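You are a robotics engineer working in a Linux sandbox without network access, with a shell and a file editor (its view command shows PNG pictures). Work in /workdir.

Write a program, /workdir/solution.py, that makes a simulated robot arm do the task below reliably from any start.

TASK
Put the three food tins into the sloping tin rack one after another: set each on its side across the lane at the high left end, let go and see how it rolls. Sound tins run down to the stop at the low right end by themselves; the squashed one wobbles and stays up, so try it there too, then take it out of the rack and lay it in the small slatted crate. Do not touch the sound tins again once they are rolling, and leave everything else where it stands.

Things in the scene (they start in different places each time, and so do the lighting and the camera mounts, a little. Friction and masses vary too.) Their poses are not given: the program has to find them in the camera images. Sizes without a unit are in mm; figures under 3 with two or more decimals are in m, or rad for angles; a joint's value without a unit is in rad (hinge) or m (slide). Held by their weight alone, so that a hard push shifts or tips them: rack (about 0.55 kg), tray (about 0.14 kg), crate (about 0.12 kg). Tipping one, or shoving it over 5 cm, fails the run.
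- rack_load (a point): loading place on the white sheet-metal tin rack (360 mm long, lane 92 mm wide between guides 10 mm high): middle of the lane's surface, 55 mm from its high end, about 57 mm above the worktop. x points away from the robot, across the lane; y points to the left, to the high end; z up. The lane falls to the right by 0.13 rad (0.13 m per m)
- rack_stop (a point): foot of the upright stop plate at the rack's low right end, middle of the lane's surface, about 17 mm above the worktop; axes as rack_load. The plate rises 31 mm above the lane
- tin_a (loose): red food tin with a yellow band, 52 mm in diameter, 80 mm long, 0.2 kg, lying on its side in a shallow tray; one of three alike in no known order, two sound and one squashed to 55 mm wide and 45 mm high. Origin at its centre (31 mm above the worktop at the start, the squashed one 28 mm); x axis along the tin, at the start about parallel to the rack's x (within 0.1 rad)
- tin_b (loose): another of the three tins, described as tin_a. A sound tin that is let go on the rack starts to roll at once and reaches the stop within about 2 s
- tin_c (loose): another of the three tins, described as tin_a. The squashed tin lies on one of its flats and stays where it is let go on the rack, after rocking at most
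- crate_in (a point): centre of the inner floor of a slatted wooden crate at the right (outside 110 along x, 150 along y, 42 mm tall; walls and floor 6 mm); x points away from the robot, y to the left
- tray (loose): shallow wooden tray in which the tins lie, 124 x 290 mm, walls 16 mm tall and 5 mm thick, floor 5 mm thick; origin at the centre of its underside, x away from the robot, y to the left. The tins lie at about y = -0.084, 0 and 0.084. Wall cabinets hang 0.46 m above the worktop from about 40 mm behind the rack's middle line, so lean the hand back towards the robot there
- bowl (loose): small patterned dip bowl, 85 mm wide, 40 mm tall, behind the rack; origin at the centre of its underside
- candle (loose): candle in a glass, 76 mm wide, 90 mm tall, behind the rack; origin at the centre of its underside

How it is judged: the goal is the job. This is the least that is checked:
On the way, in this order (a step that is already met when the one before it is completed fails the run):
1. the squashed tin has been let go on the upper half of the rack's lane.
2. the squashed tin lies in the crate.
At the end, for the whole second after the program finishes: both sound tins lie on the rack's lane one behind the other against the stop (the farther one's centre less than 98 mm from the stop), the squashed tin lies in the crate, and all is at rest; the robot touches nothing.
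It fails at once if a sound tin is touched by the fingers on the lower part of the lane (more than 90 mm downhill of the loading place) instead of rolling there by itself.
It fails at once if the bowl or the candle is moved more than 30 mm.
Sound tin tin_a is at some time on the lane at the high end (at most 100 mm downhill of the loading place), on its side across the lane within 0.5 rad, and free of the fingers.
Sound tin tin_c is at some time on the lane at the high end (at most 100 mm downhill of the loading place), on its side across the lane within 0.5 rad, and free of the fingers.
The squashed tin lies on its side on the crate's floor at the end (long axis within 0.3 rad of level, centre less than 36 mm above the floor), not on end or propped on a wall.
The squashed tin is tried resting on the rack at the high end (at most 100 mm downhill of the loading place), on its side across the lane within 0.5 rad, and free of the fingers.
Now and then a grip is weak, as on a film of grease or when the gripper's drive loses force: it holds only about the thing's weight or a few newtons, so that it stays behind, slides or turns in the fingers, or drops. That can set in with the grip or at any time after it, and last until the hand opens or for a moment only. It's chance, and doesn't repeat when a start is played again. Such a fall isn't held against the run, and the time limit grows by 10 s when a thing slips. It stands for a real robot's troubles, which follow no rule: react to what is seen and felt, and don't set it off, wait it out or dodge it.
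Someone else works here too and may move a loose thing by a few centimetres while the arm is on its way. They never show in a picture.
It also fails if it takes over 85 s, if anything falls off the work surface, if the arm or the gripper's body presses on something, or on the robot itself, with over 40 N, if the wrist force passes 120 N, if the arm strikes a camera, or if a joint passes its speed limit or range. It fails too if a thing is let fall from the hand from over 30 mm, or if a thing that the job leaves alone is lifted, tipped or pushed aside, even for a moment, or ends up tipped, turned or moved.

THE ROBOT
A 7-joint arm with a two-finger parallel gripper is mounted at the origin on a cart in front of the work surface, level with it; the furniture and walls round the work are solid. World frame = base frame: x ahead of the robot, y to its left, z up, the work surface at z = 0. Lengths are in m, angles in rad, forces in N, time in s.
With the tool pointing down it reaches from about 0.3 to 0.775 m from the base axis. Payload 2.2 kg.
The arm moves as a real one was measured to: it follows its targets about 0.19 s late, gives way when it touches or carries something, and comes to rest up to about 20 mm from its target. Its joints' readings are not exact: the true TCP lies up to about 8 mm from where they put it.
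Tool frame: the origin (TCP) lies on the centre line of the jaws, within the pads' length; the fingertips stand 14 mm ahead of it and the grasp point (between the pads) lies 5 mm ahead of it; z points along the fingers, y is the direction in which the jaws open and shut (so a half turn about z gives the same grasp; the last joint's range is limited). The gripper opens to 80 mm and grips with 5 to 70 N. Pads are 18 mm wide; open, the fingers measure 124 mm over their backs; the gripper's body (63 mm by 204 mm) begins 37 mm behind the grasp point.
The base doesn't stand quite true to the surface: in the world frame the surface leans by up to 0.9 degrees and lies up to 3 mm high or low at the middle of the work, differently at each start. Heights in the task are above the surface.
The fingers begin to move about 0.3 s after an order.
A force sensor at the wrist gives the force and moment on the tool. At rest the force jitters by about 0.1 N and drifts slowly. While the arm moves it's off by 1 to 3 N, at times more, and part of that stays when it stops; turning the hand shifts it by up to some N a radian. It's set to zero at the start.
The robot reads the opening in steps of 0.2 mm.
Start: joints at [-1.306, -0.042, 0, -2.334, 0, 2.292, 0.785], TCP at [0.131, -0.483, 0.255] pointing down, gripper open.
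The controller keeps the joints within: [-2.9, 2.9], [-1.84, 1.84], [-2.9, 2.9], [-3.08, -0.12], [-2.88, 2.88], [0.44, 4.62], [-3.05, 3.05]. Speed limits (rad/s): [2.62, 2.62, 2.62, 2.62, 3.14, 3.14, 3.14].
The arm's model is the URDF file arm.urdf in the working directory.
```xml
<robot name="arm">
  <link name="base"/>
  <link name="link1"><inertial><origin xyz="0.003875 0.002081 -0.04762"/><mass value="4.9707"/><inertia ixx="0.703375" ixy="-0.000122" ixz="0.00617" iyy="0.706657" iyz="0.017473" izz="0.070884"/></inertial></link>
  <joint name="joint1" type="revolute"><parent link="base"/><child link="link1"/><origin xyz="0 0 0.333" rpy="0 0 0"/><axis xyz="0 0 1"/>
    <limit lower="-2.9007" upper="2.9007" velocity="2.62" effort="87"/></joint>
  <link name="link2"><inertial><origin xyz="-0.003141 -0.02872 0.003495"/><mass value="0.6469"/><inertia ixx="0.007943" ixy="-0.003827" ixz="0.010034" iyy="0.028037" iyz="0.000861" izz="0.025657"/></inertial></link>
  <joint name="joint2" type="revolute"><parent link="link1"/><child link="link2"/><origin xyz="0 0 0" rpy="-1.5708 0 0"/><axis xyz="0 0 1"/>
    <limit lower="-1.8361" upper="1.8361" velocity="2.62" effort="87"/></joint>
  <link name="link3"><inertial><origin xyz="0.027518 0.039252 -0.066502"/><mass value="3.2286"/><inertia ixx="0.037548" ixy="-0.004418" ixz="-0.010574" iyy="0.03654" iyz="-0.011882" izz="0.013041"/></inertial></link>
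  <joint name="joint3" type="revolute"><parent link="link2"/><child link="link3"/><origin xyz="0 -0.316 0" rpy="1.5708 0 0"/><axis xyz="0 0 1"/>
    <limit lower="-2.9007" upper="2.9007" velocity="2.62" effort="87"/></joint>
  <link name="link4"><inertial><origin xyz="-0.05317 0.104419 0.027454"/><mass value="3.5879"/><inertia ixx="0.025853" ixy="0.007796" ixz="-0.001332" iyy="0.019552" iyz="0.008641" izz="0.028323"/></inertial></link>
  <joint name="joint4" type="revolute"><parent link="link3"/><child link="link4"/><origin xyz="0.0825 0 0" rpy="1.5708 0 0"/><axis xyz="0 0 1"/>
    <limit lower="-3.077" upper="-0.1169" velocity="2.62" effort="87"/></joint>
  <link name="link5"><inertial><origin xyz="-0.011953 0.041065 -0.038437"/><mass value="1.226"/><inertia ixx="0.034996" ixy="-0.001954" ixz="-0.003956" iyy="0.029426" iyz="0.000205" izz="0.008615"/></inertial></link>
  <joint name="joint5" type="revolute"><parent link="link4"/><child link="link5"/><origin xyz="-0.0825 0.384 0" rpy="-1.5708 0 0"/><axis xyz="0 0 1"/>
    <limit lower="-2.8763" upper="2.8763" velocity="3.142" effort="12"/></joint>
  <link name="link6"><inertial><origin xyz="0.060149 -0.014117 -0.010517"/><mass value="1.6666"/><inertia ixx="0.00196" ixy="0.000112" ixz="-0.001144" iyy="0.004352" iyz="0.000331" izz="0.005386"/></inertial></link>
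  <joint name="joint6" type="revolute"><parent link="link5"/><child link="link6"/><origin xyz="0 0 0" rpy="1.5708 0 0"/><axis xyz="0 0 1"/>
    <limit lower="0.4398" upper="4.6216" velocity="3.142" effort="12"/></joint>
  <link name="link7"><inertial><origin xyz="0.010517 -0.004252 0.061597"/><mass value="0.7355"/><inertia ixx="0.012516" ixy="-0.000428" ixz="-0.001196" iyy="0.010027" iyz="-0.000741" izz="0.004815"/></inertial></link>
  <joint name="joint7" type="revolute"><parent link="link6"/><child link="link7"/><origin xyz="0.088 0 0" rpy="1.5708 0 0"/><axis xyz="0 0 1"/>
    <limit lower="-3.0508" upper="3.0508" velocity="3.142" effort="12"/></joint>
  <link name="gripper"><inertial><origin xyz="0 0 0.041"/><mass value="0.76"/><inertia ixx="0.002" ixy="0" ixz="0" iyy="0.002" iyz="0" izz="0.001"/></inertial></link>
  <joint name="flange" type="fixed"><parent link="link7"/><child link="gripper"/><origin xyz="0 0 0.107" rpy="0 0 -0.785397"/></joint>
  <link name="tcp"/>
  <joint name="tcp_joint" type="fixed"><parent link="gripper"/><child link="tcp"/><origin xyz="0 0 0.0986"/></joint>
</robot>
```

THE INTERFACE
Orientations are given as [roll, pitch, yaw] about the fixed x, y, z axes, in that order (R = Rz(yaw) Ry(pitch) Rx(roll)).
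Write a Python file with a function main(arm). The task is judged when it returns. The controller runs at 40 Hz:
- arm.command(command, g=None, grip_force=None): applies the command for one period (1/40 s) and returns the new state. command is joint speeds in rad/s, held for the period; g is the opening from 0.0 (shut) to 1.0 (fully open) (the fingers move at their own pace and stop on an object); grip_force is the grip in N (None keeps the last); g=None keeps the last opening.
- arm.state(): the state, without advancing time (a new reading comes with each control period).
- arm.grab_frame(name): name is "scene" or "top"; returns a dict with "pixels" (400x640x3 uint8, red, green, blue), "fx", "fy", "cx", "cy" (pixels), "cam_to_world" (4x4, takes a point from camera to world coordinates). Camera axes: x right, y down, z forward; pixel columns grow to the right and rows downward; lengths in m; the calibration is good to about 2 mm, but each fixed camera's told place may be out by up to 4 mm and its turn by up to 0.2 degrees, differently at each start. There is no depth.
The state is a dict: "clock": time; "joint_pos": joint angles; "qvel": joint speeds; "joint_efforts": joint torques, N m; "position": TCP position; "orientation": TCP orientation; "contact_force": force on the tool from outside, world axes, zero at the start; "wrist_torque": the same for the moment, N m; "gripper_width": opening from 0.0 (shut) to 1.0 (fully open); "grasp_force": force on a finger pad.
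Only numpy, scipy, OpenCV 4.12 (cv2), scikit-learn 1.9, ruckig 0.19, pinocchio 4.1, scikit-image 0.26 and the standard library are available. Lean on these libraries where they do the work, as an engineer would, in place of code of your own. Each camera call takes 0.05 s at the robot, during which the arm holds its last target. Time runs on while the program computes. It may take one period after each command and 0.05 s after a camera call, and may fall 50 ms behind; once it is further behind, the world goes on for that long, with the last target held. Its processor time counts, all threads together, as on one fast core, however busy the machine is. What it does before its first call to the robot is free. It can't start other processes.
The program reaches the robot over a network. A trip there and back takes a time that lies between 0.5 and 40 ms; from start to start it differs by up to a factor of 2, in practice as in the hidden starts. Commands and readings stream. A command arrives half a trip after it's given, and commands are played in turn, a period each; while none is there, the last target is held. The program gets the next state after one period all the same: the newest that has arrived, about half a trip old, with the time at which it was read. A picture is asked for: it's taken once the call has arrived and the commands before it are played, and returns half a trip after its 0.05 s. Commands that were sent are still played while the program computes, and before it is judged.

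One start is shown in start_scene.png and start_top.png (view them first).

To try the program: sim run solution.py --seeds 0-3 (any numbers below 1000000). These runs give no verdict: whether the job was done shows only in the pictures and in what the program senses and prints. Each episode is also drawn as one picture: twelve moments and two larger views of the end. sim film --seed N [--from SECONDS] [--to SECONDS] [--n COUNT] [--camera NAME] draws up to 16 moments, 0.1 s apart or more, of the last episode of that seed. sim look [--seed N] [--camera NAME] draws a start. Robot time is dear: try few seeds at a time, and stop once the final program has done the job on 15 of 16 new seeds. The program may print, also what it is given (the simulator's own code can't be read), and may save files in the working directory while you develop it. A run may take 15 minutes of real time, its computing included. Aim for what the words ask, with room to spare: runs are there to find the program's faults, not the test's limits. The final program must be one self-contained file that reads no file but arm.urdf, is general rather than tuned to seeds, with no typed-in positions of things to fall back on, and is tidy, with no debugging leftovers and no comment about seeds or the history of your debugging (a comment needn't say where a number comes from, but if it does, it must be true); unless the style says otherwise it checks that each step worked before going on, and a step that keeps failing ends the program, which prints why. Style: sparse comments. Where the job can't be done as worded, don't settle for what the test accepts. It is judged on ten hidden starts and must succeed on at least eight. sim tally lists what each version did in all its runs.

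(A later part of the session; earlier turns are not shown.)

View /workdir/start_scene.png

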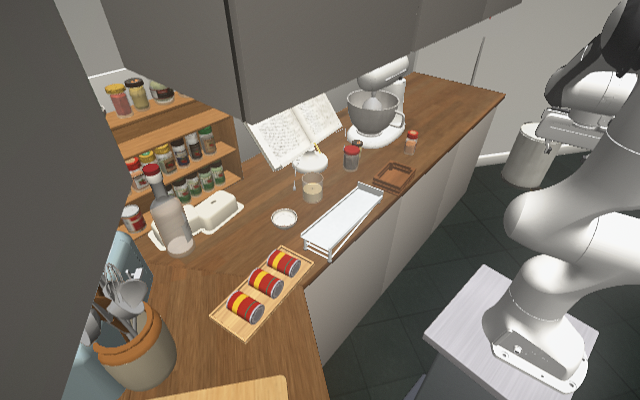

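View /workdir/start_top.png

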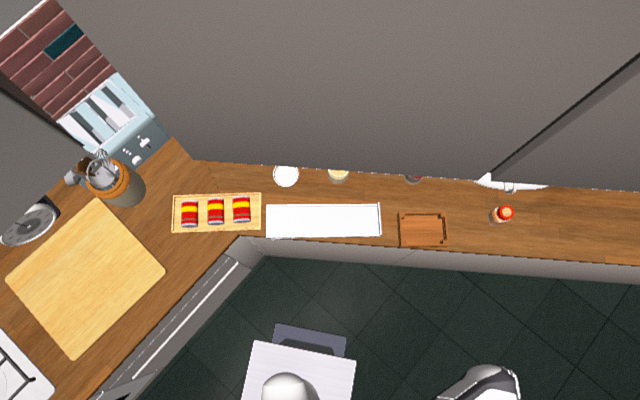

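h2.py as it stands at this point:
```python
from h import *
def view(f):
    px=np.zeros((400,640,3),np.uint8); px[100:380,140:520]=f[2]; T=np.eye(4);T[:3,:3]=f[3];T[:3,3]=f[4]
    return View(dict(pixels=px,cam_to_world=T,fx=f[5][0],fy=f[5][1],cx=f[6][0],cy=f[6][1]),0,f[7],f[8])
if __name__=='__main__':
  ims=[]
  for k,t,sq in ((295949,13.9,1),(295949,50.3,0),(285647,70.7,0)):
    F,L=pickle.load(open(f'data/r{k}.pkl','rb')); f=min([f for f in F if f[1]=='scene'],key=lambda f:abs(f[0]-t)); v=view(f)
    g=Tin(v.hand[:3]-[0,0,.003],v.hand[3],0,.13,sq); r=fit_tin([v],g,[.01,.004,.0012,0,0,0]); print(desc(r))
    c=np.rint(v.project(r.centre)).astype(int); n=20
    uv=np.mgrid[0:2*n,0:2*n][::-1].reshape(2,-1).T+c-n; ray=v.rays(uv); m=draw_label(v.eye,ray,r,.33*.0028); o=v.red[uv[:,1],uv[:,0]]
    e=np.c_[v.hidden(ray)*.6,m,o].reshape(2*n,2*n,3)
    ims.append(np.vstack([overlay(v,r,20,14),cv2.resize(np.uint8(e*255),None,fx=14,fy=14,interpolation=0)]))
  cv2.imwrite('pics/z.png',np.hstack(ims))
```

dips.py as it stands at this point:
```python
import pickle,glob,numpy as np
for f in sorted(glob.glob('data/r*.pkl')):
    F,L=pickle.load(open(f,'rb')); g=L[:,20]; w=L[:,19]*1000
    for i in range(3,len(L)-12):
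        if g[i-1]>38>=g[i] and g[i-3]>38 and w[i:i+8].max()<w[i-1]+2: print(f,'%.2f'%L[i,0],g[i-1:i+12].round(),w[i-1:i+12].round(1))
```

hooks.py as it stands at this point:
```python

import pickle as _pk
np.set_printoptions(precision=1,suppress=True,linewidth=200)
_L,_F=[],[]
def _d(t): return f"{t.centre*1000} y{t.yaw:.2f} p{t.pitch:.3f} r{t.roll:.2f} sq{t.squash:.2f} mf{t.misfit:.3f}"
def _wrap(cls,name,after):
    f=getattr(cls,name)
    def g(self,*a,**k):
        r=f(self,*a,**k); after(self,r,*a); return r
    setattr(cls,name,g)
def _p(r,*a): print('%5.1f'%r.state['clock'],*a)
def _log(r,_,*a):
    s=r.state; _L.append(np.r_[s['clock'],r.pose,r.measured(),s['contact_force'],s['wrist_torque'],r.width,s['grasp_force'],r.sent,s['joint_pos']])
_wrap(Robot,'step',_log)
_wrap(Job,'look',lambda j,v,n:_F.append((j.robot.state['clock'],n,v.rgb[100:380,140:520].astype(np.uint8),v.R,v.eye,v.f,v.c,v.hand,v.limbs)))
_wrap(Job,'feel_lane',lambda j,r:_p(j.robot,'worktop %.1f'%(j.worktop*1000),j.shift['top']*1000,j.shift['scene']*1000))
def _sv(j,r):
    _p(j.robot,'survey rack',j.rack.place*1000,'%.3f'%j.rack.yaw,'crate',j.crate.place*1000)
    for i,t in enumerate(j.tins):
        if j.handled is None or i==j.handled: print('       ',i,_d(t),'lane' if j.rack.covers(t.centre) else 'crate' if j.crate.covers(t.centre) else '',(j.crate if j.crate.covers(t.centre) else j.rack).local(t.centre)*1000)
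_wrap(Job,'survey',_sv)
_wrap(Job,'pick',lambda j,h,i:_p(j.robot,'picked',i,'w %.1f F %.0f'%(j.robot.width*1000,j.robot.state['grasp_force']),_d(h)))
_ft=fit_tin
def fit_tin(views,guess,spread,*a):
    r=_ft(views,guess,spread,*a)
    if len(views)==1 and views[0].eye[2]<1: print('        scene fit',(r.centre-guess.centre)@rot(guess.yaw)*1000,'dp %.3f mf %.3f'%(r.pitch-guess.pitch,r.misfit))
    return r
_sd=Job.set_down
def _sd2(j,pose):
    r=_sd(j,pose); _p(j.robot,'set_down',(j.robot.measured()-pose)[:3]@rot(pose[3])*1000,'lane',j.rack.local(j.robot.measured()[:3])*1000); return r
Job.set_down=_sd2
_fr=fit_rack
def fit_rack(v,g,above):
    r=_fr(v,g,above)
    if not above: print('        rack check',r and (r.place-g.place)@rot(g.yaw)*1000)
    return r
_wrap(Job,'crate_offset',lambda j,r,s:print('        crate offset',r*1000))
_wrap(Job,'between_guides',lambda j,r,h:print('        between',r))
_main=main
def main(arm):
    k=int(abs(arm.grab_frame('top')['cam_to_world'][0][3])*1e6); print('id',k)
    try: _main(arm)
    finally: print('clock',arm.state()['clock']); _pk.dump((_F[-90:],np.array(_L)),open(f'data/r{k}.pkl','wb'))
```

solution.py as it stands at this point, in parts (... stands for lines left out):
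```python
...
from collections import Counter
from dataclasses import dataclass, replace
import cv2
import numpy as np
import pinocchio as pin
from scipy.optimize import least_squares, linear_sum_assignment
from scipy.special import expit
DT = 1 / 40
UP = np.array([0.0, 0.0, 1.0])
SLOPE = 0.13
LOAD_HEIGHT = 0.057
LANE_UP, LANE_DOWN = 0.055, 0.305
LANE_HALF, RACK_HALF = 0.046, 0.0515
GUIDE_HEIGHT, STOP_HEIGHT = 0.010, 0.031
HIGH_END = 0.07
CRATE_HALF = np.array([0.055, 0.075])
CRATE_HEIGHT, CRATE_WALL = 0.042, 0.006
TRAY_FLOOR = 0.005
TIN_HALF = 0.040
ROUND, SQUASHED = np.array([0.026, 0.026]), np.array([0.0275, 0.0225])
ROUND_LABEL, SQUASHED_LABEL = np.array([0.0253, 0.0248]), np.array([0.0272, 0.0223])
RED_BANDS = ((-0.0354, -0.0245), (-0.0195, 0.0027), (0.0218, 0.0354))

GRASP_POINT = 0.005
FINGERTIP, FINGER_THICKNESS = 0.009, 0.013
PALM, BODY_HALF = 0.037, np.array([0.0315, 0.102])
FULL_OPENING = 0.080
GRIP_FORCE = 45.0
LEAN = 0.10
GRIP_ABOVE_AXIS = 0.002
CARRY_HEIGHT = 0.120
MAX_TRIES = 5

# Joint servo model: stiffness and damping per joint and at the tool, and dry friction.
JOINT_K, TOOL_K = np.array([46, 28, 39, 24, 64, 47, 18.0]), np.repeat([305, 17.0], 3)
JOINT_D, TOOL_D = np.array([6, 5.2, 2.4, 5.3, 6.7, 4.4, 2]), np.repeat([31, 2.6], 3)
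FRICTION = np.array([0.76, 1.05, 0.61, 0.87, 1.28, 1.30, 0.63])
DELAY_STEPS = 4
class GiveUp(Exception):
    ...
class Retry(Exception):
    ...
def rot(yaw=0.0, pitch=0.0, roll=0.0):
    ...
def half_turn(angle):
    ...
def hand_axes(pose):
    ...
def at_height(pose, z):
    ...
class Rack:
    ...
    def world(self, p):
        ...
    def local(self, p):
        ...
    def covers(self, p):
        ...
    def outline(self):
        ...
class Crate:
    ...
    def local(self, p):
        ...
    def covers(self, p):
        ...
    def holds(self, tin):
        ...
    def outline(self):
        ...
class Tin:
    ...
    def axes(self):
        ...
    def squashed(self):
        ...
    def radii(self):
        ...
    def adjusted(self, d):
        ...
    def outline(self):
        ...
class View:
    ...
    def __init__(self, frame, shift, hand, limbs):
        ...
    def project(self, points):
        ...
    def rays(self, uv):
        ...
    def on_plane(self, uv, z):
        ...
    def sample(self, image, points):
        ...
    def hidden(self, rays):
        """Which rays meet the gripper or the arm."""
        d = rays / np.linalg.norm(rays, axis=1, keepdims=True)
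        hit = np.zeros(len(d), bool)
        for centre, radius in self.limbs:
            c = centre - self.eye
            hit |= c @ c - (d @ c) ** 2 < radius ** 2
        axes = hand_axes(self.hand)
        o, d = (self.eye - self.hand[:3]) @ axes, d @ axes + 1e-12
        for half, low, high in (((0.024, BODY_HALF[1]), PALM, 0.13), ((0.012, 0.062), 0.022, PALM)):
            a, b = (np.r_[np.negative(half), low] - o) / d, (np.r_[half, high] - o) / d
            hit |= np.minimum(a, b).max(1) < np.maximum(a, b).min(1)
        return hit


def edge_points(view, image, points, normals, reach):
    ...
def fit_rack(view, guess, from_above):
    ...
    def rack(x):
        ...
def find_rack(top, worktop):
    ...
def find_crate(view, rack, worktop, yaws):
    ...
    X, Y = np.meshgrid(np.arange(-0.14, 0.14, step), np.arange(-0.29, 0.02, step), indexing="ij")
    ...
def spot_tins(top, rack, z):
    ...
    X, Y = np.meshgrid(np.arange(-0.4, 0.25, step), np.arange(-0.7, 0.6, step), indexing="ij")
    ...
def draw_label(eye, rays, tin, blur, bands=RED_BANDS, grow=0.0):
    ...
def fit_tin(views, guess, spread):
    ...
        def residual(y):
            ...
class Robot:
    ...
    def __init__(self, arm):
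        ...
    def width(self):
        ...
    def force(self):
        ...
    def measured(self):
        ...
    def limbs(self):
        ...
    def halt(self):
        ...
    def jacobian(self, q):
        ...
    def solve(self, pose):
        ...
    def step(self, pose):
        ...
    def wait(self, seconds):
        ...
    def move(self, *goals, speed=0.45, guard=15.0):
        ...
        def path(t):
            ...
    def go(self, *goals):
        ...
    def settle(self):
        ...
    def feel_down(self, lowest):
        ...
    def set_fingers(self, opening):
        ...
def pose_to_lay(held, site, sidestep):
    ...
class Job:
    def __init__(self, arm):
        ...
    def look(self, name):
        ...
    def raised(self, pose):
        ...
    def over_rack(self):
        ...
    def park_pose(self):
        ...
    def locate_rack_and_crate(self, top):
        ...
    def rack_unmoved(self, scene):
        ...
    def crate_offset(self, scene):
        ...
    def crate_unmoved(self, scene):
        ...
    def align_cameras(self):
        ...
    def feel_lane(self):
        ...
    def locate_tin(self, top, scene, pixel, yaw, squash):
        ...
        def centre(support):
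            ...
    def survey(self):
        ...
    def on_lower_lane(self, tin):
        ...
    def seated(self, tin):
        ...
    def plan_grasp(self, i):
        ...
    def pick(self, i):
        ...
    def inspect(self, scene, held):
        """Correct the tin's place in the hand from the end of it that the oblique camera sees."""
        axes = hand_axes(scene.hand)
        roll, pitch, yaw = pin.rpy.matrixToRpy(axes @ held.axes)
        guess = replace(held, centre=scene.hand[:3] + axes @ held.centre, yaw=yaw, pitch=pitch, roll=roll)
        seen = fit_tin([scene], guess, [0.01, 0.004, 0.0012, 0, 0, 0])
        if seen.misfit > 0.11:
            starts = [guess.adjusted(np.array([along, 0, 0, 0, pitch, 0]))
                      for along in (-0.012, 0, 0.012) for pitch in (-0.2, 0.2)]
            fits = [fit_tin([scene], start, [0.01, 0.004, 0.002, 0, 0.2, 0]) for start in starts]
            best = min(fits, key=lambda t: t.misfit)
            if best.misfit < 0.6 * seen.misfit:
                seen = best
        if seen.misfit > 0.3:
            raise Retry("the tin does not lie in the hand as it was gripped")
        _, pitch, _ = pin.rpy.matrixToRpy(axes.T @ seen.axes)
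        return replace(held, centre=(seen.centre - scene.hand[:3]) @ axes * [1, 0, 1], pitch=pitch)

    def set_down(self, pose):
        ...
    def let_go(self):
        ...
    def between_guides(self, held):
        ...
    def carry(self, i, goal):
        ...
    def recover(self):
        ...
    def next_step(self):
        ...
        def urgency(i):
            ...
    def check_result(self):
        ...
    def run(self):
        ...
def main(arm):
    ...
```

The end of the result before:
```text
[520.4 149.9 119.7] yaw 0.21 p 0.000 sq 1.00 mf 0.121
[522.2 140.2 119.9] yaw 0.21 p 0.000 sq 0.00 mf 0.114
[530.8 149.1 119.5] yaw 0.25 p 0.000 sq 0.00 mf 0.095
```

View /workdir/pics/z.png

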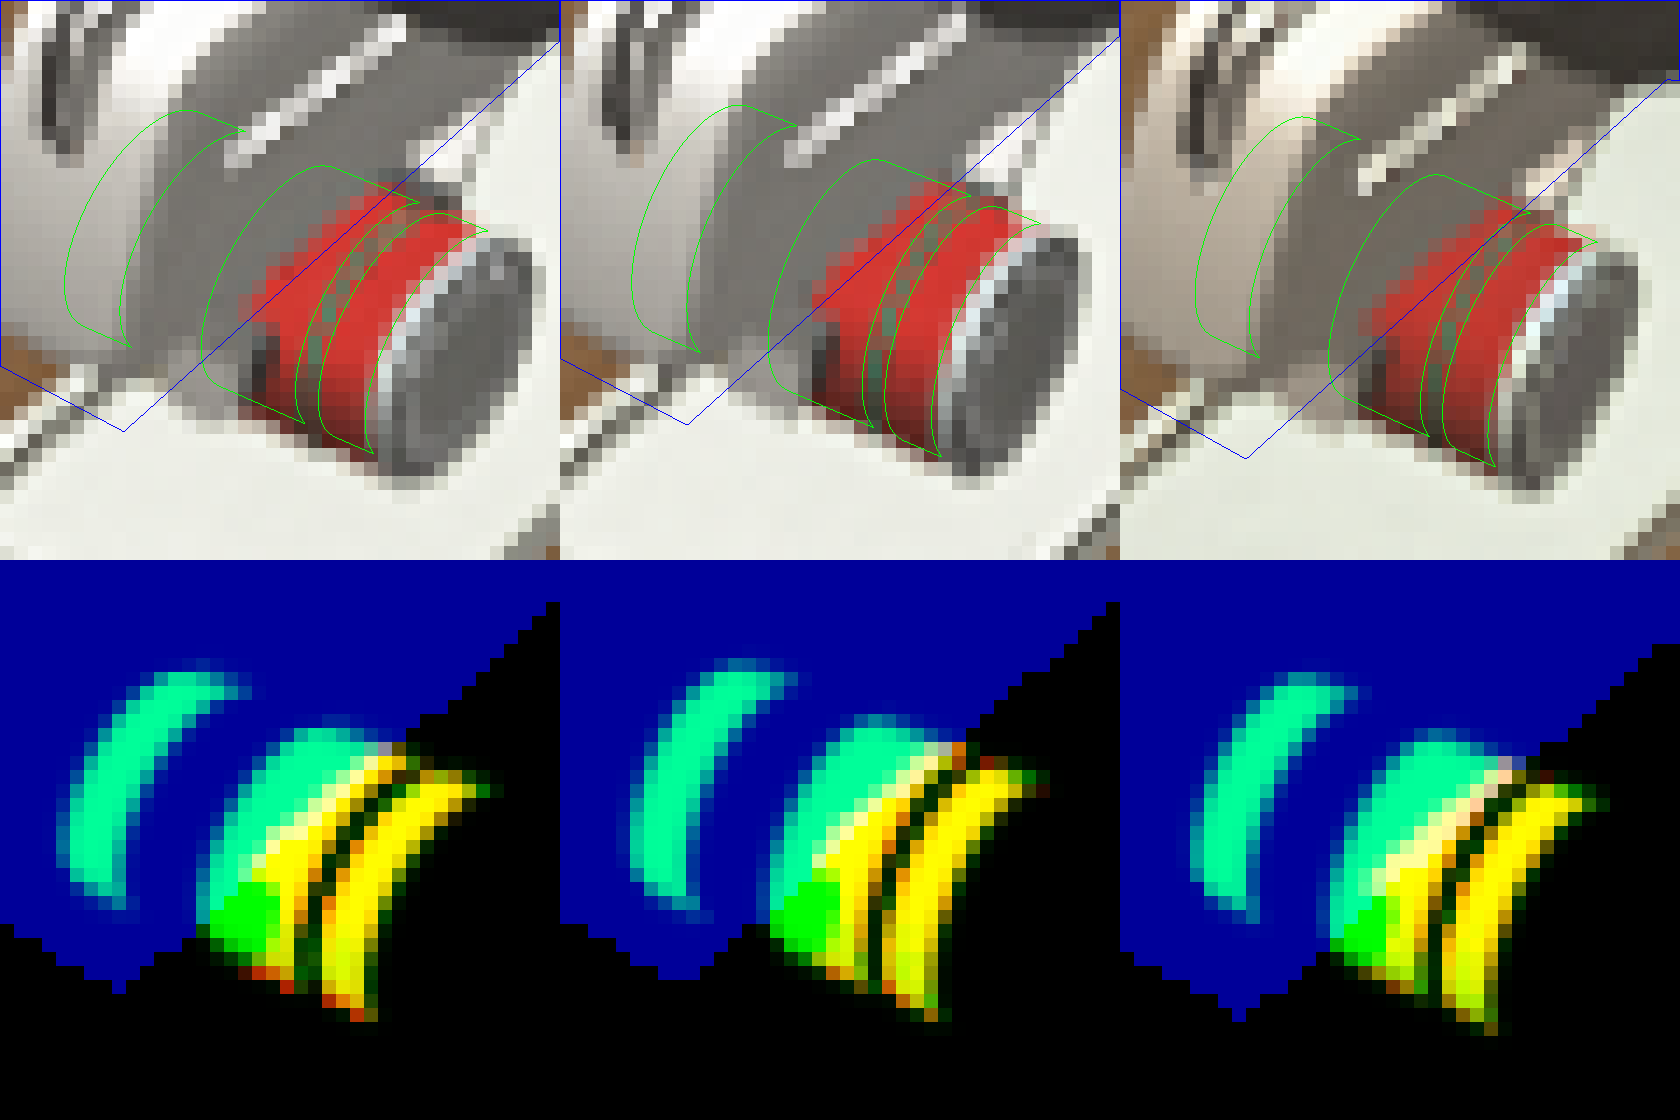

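```bash
cd /workdir; python3 - <<'E'
s=open('solution.py').read()
def R(a,b):
    global s
    assert s.count(a)==1,(a,s.count(a)); s=s.replace(a,b)
R('''        for half, low, high in (((0.024, BODY_HALF[1]), PALM, 0.13), ((0.012, 0.062), 0.022, PALM)):
            a, b = (np.r_[np.negative(half), low] - o) / d, (np.r_[half, high] - o) / d
''','''        for low, high in HAND_BOXES:
            a, b = (low - o) / d, (high - o) / d
''')
R("FULL_OPENING = 0.080\n",'''# What of the hand can hide a tin: the body, and the finger nearer the oblique camera.
HAND_BOXES = np.array([[(-0.024, -0.102, PALM), (0.024, 0.102, 0.13)],
                       [(-0.013, 0.022, -0.012), (0.013, 0.058, PALM)]])
FULL_OPENING = 0.080
''')
R("if seen.misfit > 0.11:","if seen.misfit > 0.07:")
R("if seen.misfit > 0.3:","if seen.misfit > 0.22:")
open('solution.py','w').write(s)
E
cat > h3.py <<'E'
from h2 import *
for k in sorted(glob.glob('data/r*.pkl')):
    F,L=pickle.load(open(k,'rb')); print(k)
    for f in F:
        i=min(np.searchsorted(L[:,0],f[0]),len(L)-1)
        if f[1]=='scene' and L[i,20]>20 and f[7][1]>0:
            v=view(f); g=Tin(v.hand[:3]-[0,0,.003],v.hand[3],0,.13,float(L[i,19]>.053)); r=fit_tin([v],g,[.01,.004,.0012,0,0,0]); r2=fit_tin([v],g,[.01,.004,.002,0,0.2,0])
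            print('   %.1f'%f[0],g.squash,(r.centre-g.centre)@rot(g.yaw)*1000,'%.3f'%r.misfit,(r2.centre-g.centre)@rot(g.yaw)*1000,'p %.3f %.3f'%(r2.pitch,r2.misfit))
E
python3 h3.py | awk 'NR%2==0' | head -40
cat > inject.py <<'E'

_m2=main
class _Drop:
    def __init__(s,arm,plan): s.arm=arm; s.plan=plan; s.n=0; s.carry=0; s.held=False
    def state(s): return s.arm.state()
    def grab_frame(s,n): return s.arm.grab_frame(n)
    def command(s,c,g=None,f=None):
        st=s.arm.state(); held=st['grasp_force']>5 and st['gripper_width']>.5
        if held and not s.held: s.carry+=1
        s.held=held
        if held and s.plan and s.carry>=s.plan[0][0] and st['position'][2]>.1 and st['position'][1]<s.plan[0][1]:
            s.plan.pop(0); s.n=6; print('INJECT',st['clock'],st['position'])
        if s.n: s.n-=1; g=.78
        return s.arm.command(c,g,f)
def main(arm):
    k=int(abs(arm.grab_frame('top')['cam_to_world'][0][3])*1e6)
    _m2(_Drop(arm,{317296:[(2,0.08)],301626:[(1,.44)],295949:[(3,.5)],287587:[(2,-.1)]}[k]))
E
cat solution.py hooks.py inject.py > dev.py; sim run dev.py --seeds 4,6,7,9 > last.txt; grep -v -e 'rack check' -e 'crate offset' -e printed -e 'survey rack' last.txt | sed 's/peaks (.*limit)//'
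```

```text
   13.8 0.0 [-0.2 -3.4  0.3] 0.027 [-0.2 -3.2  0.7] p -0.006 0.027
   25.1 1.0 [ 0.7 -2.7  0.3] 0.031 [ 0.3 -2.2  0.6] p 0.006 0.031
   34.8 1.0 [-0.5 -0.5  0.1] 0.030 [-0.7 -0.3  0.1] p 0.006 0.030
   51.1 0.0 [ 0.1 -4.   0.3] 0.031 [-0.1 -3.5  0.8] p 0.001 0.031
   25.2 1.0 [-0.2 -1.1  0. ] 0.035 [ 0.3 -1.6  0.2] p -0.019 0.034
   34.9 1.0 [-0.7 -2.   0.1] 0.034 [-0.7 -1.9  0.3] p -0.003 0.034
   50.2 0.0 [ 0.4 -5.1  0.4] 0.036 [-0.1 -4.5  0.9] p 0.005 0.036
   70.9 0.0 [-0.3 -3.6  0.2] 0.033 [-0.  -3.6  0.7] p -0.014 0.031
   16.9 1.0 [ 1.1  1.7 -0.1] 0.030 [ 0.7  2.2 -0.4] p 0.021 0.028
   26.6 1.0 [ 1.2  2.8 -0.2] 0.031 [ 1.2  2.5 -0.6] p 0.004 0.031
   41.6 0.0 [ 0.8  1.8 -0.2] 0.032 [ 0.9  1.6 -0.4] p 0.001 0.032
   53.9 0.0 [ 0.2  3.2 -0.3] 0.028 [ 0.4  2.8 -0.8] p 0.001 0.028
   13.8 1.0 [-0.7  3.6 -0.3] 0.037 [-0.6  3.3 -0.7] p 0.005 0.036
   23.2 1.0 [-0.3  1.2 -0.1] 0.029 [-0.2  1.  -0.1] p -0.005 0.029
   38.6 0.0 [-0.2 -0.6  0.1] 0.032 [ 0.1 -0.8  0.2] p -0.010 0.032
   50.5 0.0 [-1.3  3.2 -0.2] 0.030 [-0.4  2.1 -0.4] p -0.022 0.030
   23.1 1.0 [-0.1 -1.6  0.2] 0.031 [-0.3 -1.3  0.4] p 0.002 0.031
   32.8 1.0 [-0.8  0.3 -0. ] 0.036 [-0.2 -0.5  0.1] p -0.022 0.035
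   47.6 0.0 [-1.6  1.5 -0.2] 0.036 [-0.5  0.2 -0.2] p -0.036 0.032
   59.1 0.0 [ 0.6 -3.4  0.3] 0.040 [ 0.4 -3.1  0.7] p -0.001 0.040
   14.3 1.0 [ 0.9 -3.3  0.3] 0.032 [ 0.4 -2.7  0.7] p 0.008 0.032
   24.1 1.0 [-0.2  0.8  0. ] 0.032 [-0.2  0.8 -0. ] p 0.002 0.032
   39.2 0.0 [-0.3 -1.5  0.1] 0.030 [-0.5 -1.3  0.3] p 0.002 0.030
   50.8 0.0 [-0.7 -3.5  0.3] 0.033 [-1.3 -2.7  0.7] p 0.014 0.032
seed 4: ran (40.88 s, 0.9 s of it while the program computed)
  : {'wrist_N': 5.47, 'joint_speed': 0.52}
    id 317296
      5.3 worktop 6.9 [ 1.5 -4.   6.9] [-1.5  4.   6.9]
            0 [540.5 298.7  36.5] y0.26 p0.000 r0.00 sq-0.19 mf0.023  [ 46.2 158.4 -48.4]
            1 [530.5 384.2  35.3] y0.31 p0.000 r0.00 sq-0.18 mf0.023  [ 53.2 243.2 -60.7]
            2 [507.5 465.8  31.8] y0.36 p0.000 r0.00 sq0.92 mf0.023  [ 46.7 326.6 -75.2]
            scene fit [-0.2  0.3  0. ] dp 0.000 mf 0.022
     11.9 picked 2 w 54.4 F 45 [-0.8 -0.  -2.5] y-0.00 p0.101 r0.04 sq1.00 mf0.023
            scene fit [ 0.7 -3.5  0.4] dp 0.000 mf 0.035
     17.0 set_down [ 1.2 -0.  -2.5] lane [ 1.1 -0.3 21.7]
            2 [526.7 126.2  87.7] y0.20 p0.000 r0.13 sq1.00 mf0.026 lane [-1.1 -0.  23.9]
    this tin stays at the high end: it is the squashed one
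            scene fit [0.3 0.6 0. ] dp 0.000 mf 0.025
     23.1 picked 2 w 54.4 F 45 [-1.3 -0.  -2.9] y0.00 p0.102 r-0.00 sq1.00 mf0.026
            scene fit [ 1.2  1.  -0. ] dp 0.000 mf 0.033
    INJECT 24.8167 [0.5 0.1 0.1]
    trying again: the tin slipped out of the fingers
            2 [ 573.6 -144.6   52. ] y0.26 p0.000 r0.13 sq1.00 mf0.035 lane [  -8.5 -275.9   24. ]
            scene fit [  4.2 -11.8   0. ] dp 0.000 mf 0.066
    trying again: the tin is no longer where it was seen
            2 [ 573.7 -144.6   52. ] y0.26 p0.000 r0.13 sq1.00 mf0.034 lane [  -8.4 -275.8   24. ]
            scene fit [  4.1 -11.9   0. ] dp 0.000 mf 0.067
    trying again: the tin is no longer where it was seen
            2 [ 573.6 -144.6   52. ] y0.26 p0.000 r0.13 sq1.00 mf0.033 lane [  -8.5 -275.8   24. ]
            scene fit [  4.2 -11.8   0. ] dp 0.000 mf 0.066
    trying again: the tin is no longer where it was seen
            2 [ 573.6 -144.6   52. ] y0.26 p0.000 r0.13 sq1.00 mf0.035 lane [  -8.5 -275.8   24. ]
            scene fit [  4.2 -11.9   0. ] dp 0.000 mf 0.067
    trying again: the tin is no longer where it was seen
            2 [ 573.6 -144.6   52. ] y0.26 p0.000 r0.13 sq1.00 mf0.034 lane [  -8.5 -275.8   24. ]
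    stopped: a tin could not be laid in the crate in 5 tries
    clock 39.5833
seed 6: ran (57.63 s, 0.74 s of it while the program computed)
  : {'wrist_N': 20.36, 'joint_speed': 0.6}
    id 301626
      5.3 worktop 6.0 [ 3.7 -1.2  6. ] [-3.7  1.2  6. ]
            0 [536.9 290.9  37.3] y0.41 p0.000 r0.00 sq-0.38 mf0.037  [ 47.1 159.  -46.6]
            1 [518.2 367.   37.6] y0.35 p0.000 r0.00 sq-0.31 mf0.036  [ 45.6 236.8 -56.6]
            2 [506.2 451.   35.5] y0.34 p0.000 r0.00 sq0.90 mf0.041  [ 52.4 320.4 -69.6]
            scene fit [0.3 0.4 0. ] dp 0.000 mf 0.025
     11.8 picked 2 w 54.6 F 45 [-1.1 -0.  -2.7] y0.00 p0.102 r0.02 sq1.00 mf0.041
    INJECT 12.575 [0.5 0.4 0.1]
    trying again: the tin slipped out of the fingers
            2 [499.8 484.1  42.5] y0.16 p0.000 r0.00 sq1.00 mf0.050  [ 53.2 354.7 -67. ]
            scene fit [0.1 0.2 0. ] dp 0.000 mf 0.039
     19.4 picked 1 w 54.4 F 45 [-0.3 -0.  -3.2] y0.00 p0.118 r-0.00 sq1.00 mf0.040
            scene fit [-0.2 -0.1  0.1] dp 0.000 mf 0.034
     23.7 set_down [0.7 0.  1.9] lane [ 0.8  0.3 27.6]
            1 [528.9 114.5  86.8] y0.22 p0.000 r0.13 sq1.00 mf0.026 lane [ 0.6 -3.4 24.5]
    this tin stays at the high end: it is the squashed one
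            scene fit [0.4 0.6 0. ] dp 0.000 mf 0.024
     29.9 picked 1 w 54.4 F 45 [-1.3 -0.  -2.9] y0.00 p0.102 r-0.00 sq1.00 mf0.026
            scene fit [ 0.7  0.2 -0. ] dp 0.000 mf 0.034
     35.9 set_down [ 0.3 -0.6  1.4] lane [ -28.  -427.6   31.7]
            1 [ 594.9 -301.5   35. ] y0.22 p0.000 r0.00 sq1.00 mf0.023 crate [ 2.2  0.6 23. ]
            scene fit [0.8 0.8 0. ] dp 0.000 mf 0.041
     44.2 picked 2 w 51.0 F 45 [-0.8 -0.  -2.8] y0.00 p0.102 r-0.00 sq1.00 mf0.050
            scene fit [ 1.5  0.1 -0. ] dp 0.000 mf 0.049
     48.7 set_down [ 0.5 -0.   6.2] lane [-0.5  0.8 31.5]
            scene fit [ 0.  -0.1 -0. ] dp 0.000 mf 0.041
            between True
            2 [ 590.1 -155.9   51. ] y0.23 p0.000 r0.13 sq1.00 mf0.040 lane [   0.5 -276.1   24. ]
            scene fit [ 2.1 -4.9  0. ] dp 0.000 mf 0.033
     55.1 picked 2 w 56.0 F 45 [-0.8  0.  -2.7] y0.00 p0.101 r0.00 sq1.00 mf0.040
    trying again: the hand met something on its way
    stopped: the tin cannot be put back: the hand met something on its way
    clock 56.325
seed 7: ran (63.67 s, 0.78 s of it while the program computed)
  : {'wrist_N': 5.39, 'joint_speed': 0.59}
    id 295949
      5.5 worktop 3.9 [-0.1 -1.3  3.9] [0.1 1.3 3.9]
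            0 [497.2 455.6  42.2] y0.22 p0.000 r0.00 sq0.00 mf0.043  [ 39.1 302.4 -58.4]
            1 [527.  380.5  36.6] y0.40 p0.000 r0.00 sq0.82 mf0.045  [ 52.7 222.7 -53.6]
            2 [534.3 293.   37.7] y0.31 p0.000 r0.00 sq-0.27 mf0.041  [ 41.6 136.5 -41.3]
            scene fit [0.3 0.7 0. ] dp 0.000 mf 0.025
     11.6 picked 1 w 54.6 F 45 [-1.3 -0.  -4.3] y0.00 p0.102 r-0.02 sq1.00 mf0.045
            scene fit [ 0.4  1.3 -0. ] dp 0.000 mf 0.032
     16.3 set_down [ 1.  -0.   1.1] lane [ 1.5  0.  28.2]
            1 [524.6 144.4  84.5] y0.22 p0.000 r0.13 sq1.00 mf0.035 lane [ 1.3  0.4 23.7]
    this tin stays at the high end: it is the squashed one
            scene fit [0.  1.2 0. ] dp 0.000 mf 0.026
     22.4 picked 1 w 54.6 F 45 [-1.4 -0.  -2.9] y0.00 p0.102 r-0.00 sq1.00 mf0.035
            scene fit [ 0.8  1.3 -0.1] dp 0.000 mf 0.033
     28.5 set_down [ 0.7 -0.7 -3.1] lane [ -33.5 -439.9   29. ]
            1 [ 581.  -287.7   32.9] y0.26 p0.000 r0.00 sq1.00 mf0.025 crate [ 1.6  2.2 23. ]
            scene fit [0.2 0.6 0. ] dp 0.000 mf 0.026
     36.0 picked 2 w 51.4 F 44 [-0.6  0.  -2.2] y-0.00 p0.100 r0.12 sq0.00 mf0.042
    INJECT 36.5417 [0.5 0.3 0.1]
    trying again: the tin slipped out of the fingers
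            2 [527.6 396.9  40.8] y-0.15 p0.000 r0.00 sq0.00 mf0.030  [ 61.4 249.2 -52.9]
            scene fit [0.2 0.2 0. ] dp 0.000 mf 0.013
     43.4 picked 2 w 51.0 F 45 [-0.7 -0.  -2.6] y0.00 p0.101 r-0.02 sq0.00 mf0.030
            scene fit [-0.4  2.3 -0.2] dp 0.000 mf 0.029
     47.8 set_down [ 1.1 -0.2  1. ] lane [ 2.  -0.1 30.1]
            2 [ 587.2 -143.4   48.9] y0.22 p0.000 r0.13 sq0.00 mf0.025 lane [   1.8 -275.4   23.9]
            scene fit [0.3 0.4 0. ] dp 0.000 mf 0.016
     55.1 picked 0 w 51.0 F 45 [-1.4 -0.  -3.1] y0.00 p0.103 r-0.00 sq0.00 mf0.041
            scene fit [ 0.2  3.7 -0.4] dp 0.000 mf 0.032
     59.8 set_down [ 1.  -0.2  1.5] lane [ 1.9  0.  31.6]
            0 [577.6 -99.4  55.3] y0.19 p0.000 r0.13 sq0.00 mf0.062 lane [   2.2 -227.1   24. ]
    done: two tins at the stop, the squashed one in the crate
    clock 62.3667
seed 9: ran (56.16 s, 0.63 s of it while the program computed)
  : {'wrist_N': 4.76, 'joint_speed': 0.51}; upsets: ['rack was moved 22 mm at 2.8 s']
    id 287587
    the rack is no longer where it was seen
      9.2 worktop 3.8 [-3.5  0.7  3.8] [ 3.5 -0.7  3.8]
            0 [522.2 296.8  31.6] y0.36 p0.000 r0.00 sq0.78 mf0.027  [ 35.1 187.  -53.9]
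            1 [493.1 461.9  34.7] y0.41 p0.000 r0.00 sq-0.13 mf0.025  [ 46.4 353.3 -72.6]
            2 [510.4 379.2  34.9] y0.37 p0.000 r0.00 sq-0.19 mf0.025  [ 43.4 269.6 -61.4]
            scene fit [ 0.4 -0.2  0. ] dp 0.000 mf 0.022
     15.1 picked 0 w 54.4 F 45 [-0.2 -0.  -1.9] y0.00 p0.100 r-0.02 sq1.00 mf0.027
            scene fit [ 1.   2.7 -0.2] dp 0.000 mf 0.031
     19.4 set_down [ 1.1 -0.5  0.4] lane [ 0.2 -0.5 25.5]
            0 [535.3 101.1  84. ] y0.25 p0.000 r0.13 sq1.00 mf0.027 lane [ 0.7  2.4 23. ]
    this tin stays at the high end: it is the squashed one
            scene fit [0.7 0.1 0. ] dp 0.000 mf 0.022
     25.5 picked 0 w 54.4 F 45 [-1.3 -0.  -2.9] y0.00 p0.102 r-0.00 sq1.00 mf0.027
            scene fit [ 2.4  3.1 -0.3] dp 0.000 mf 0.034
    INJECT 27.5833 [ 0.6 -0.1  0.1]
    trying again: the tin slipped out of the fingers
            0 [ 593.9 -325.4   32.8] y0.12 p0.000 r0.00 sq1.00 mf0.029 crate [ -3.6 -36.4  23. ]
            scene fit [ 0.5 -0.2  0. ] dp 0.000 mf 0.021
     35.0 picked 2 w 51.0 F 45 [-0.6 -0.  -2.2] y-0.00 p0.100 r-0.00 sq0.00 mf0.025
            scene fit [ 1.   2.9 -0.3] dp 0.000 mf 0.030
     39.8 set_down [ 1.3 -0.3  0.1] lane [ 0.6 -0.3 29. ]
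            2 [ 607.2 -176.    48.5] y0.24 p0.000 r0.13 sq0.00 mf0.035 lane [   4.  -277.2   23.8]
            scene fit [ 0.5 -0.1  0. ] dp 0.000 mf 0.021
     47.2 picked 1 w 51.0 F 45 [-1.4 -0.  -2.9] y0.00 p0.103 r-0.00 sq0.00 mf0.024
            scene fit [ 1.3  2.7 -0.3] dp 0.000 mf 0.031
     52.2 set_down [ 1.2 -0.3 -0.3] lane [ 1.1 -0.4 29.5]
            1 [ 593.4 -130.1   54.9] y0.23 p0.000 r0.13 sq0.00 mf0.062 lane [   1.6 -226.8   23.7]
    done: two tins at the stop, the squashed one in the crate
    clock 54.8583
seed 4 drawn, picture: /workdir/pics/film_30_4.png
seed 6 drawn, picture: /workdir/pics/film_30_6.png
seed 7 drawn, picture: /workdir/pics/film_30_7.png
seed 9 drawn, picture: /workdir/pics/film_30_9.png
4 run
```

View /workdir/pics/film_30_4.png

```bash
cd /workdir; cat > h4.py <<'E'
from h2 import *
F,L=pickle.load(open('data/r317296.pkl','rb'))
ims=[]
for f in [f for f in F if f[1]=='scene'][-3:-1]:
    v=view(f); ims.append(overlay(v,Tin(np.array([.5736,-.1446,.052]),.26,0,.13,1),50,7))
f=[f for f in F if f[1]=='top'][-1]; ims.append(overlay(view(f),Tin(np.array([.5736,-.1446,.052]),.26,0,.13,1),35,10))
cv2.imwrite('pics/z.png',np.hstack(ims))
E
python3 h4.py
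```

View /workdir/pics/z.png

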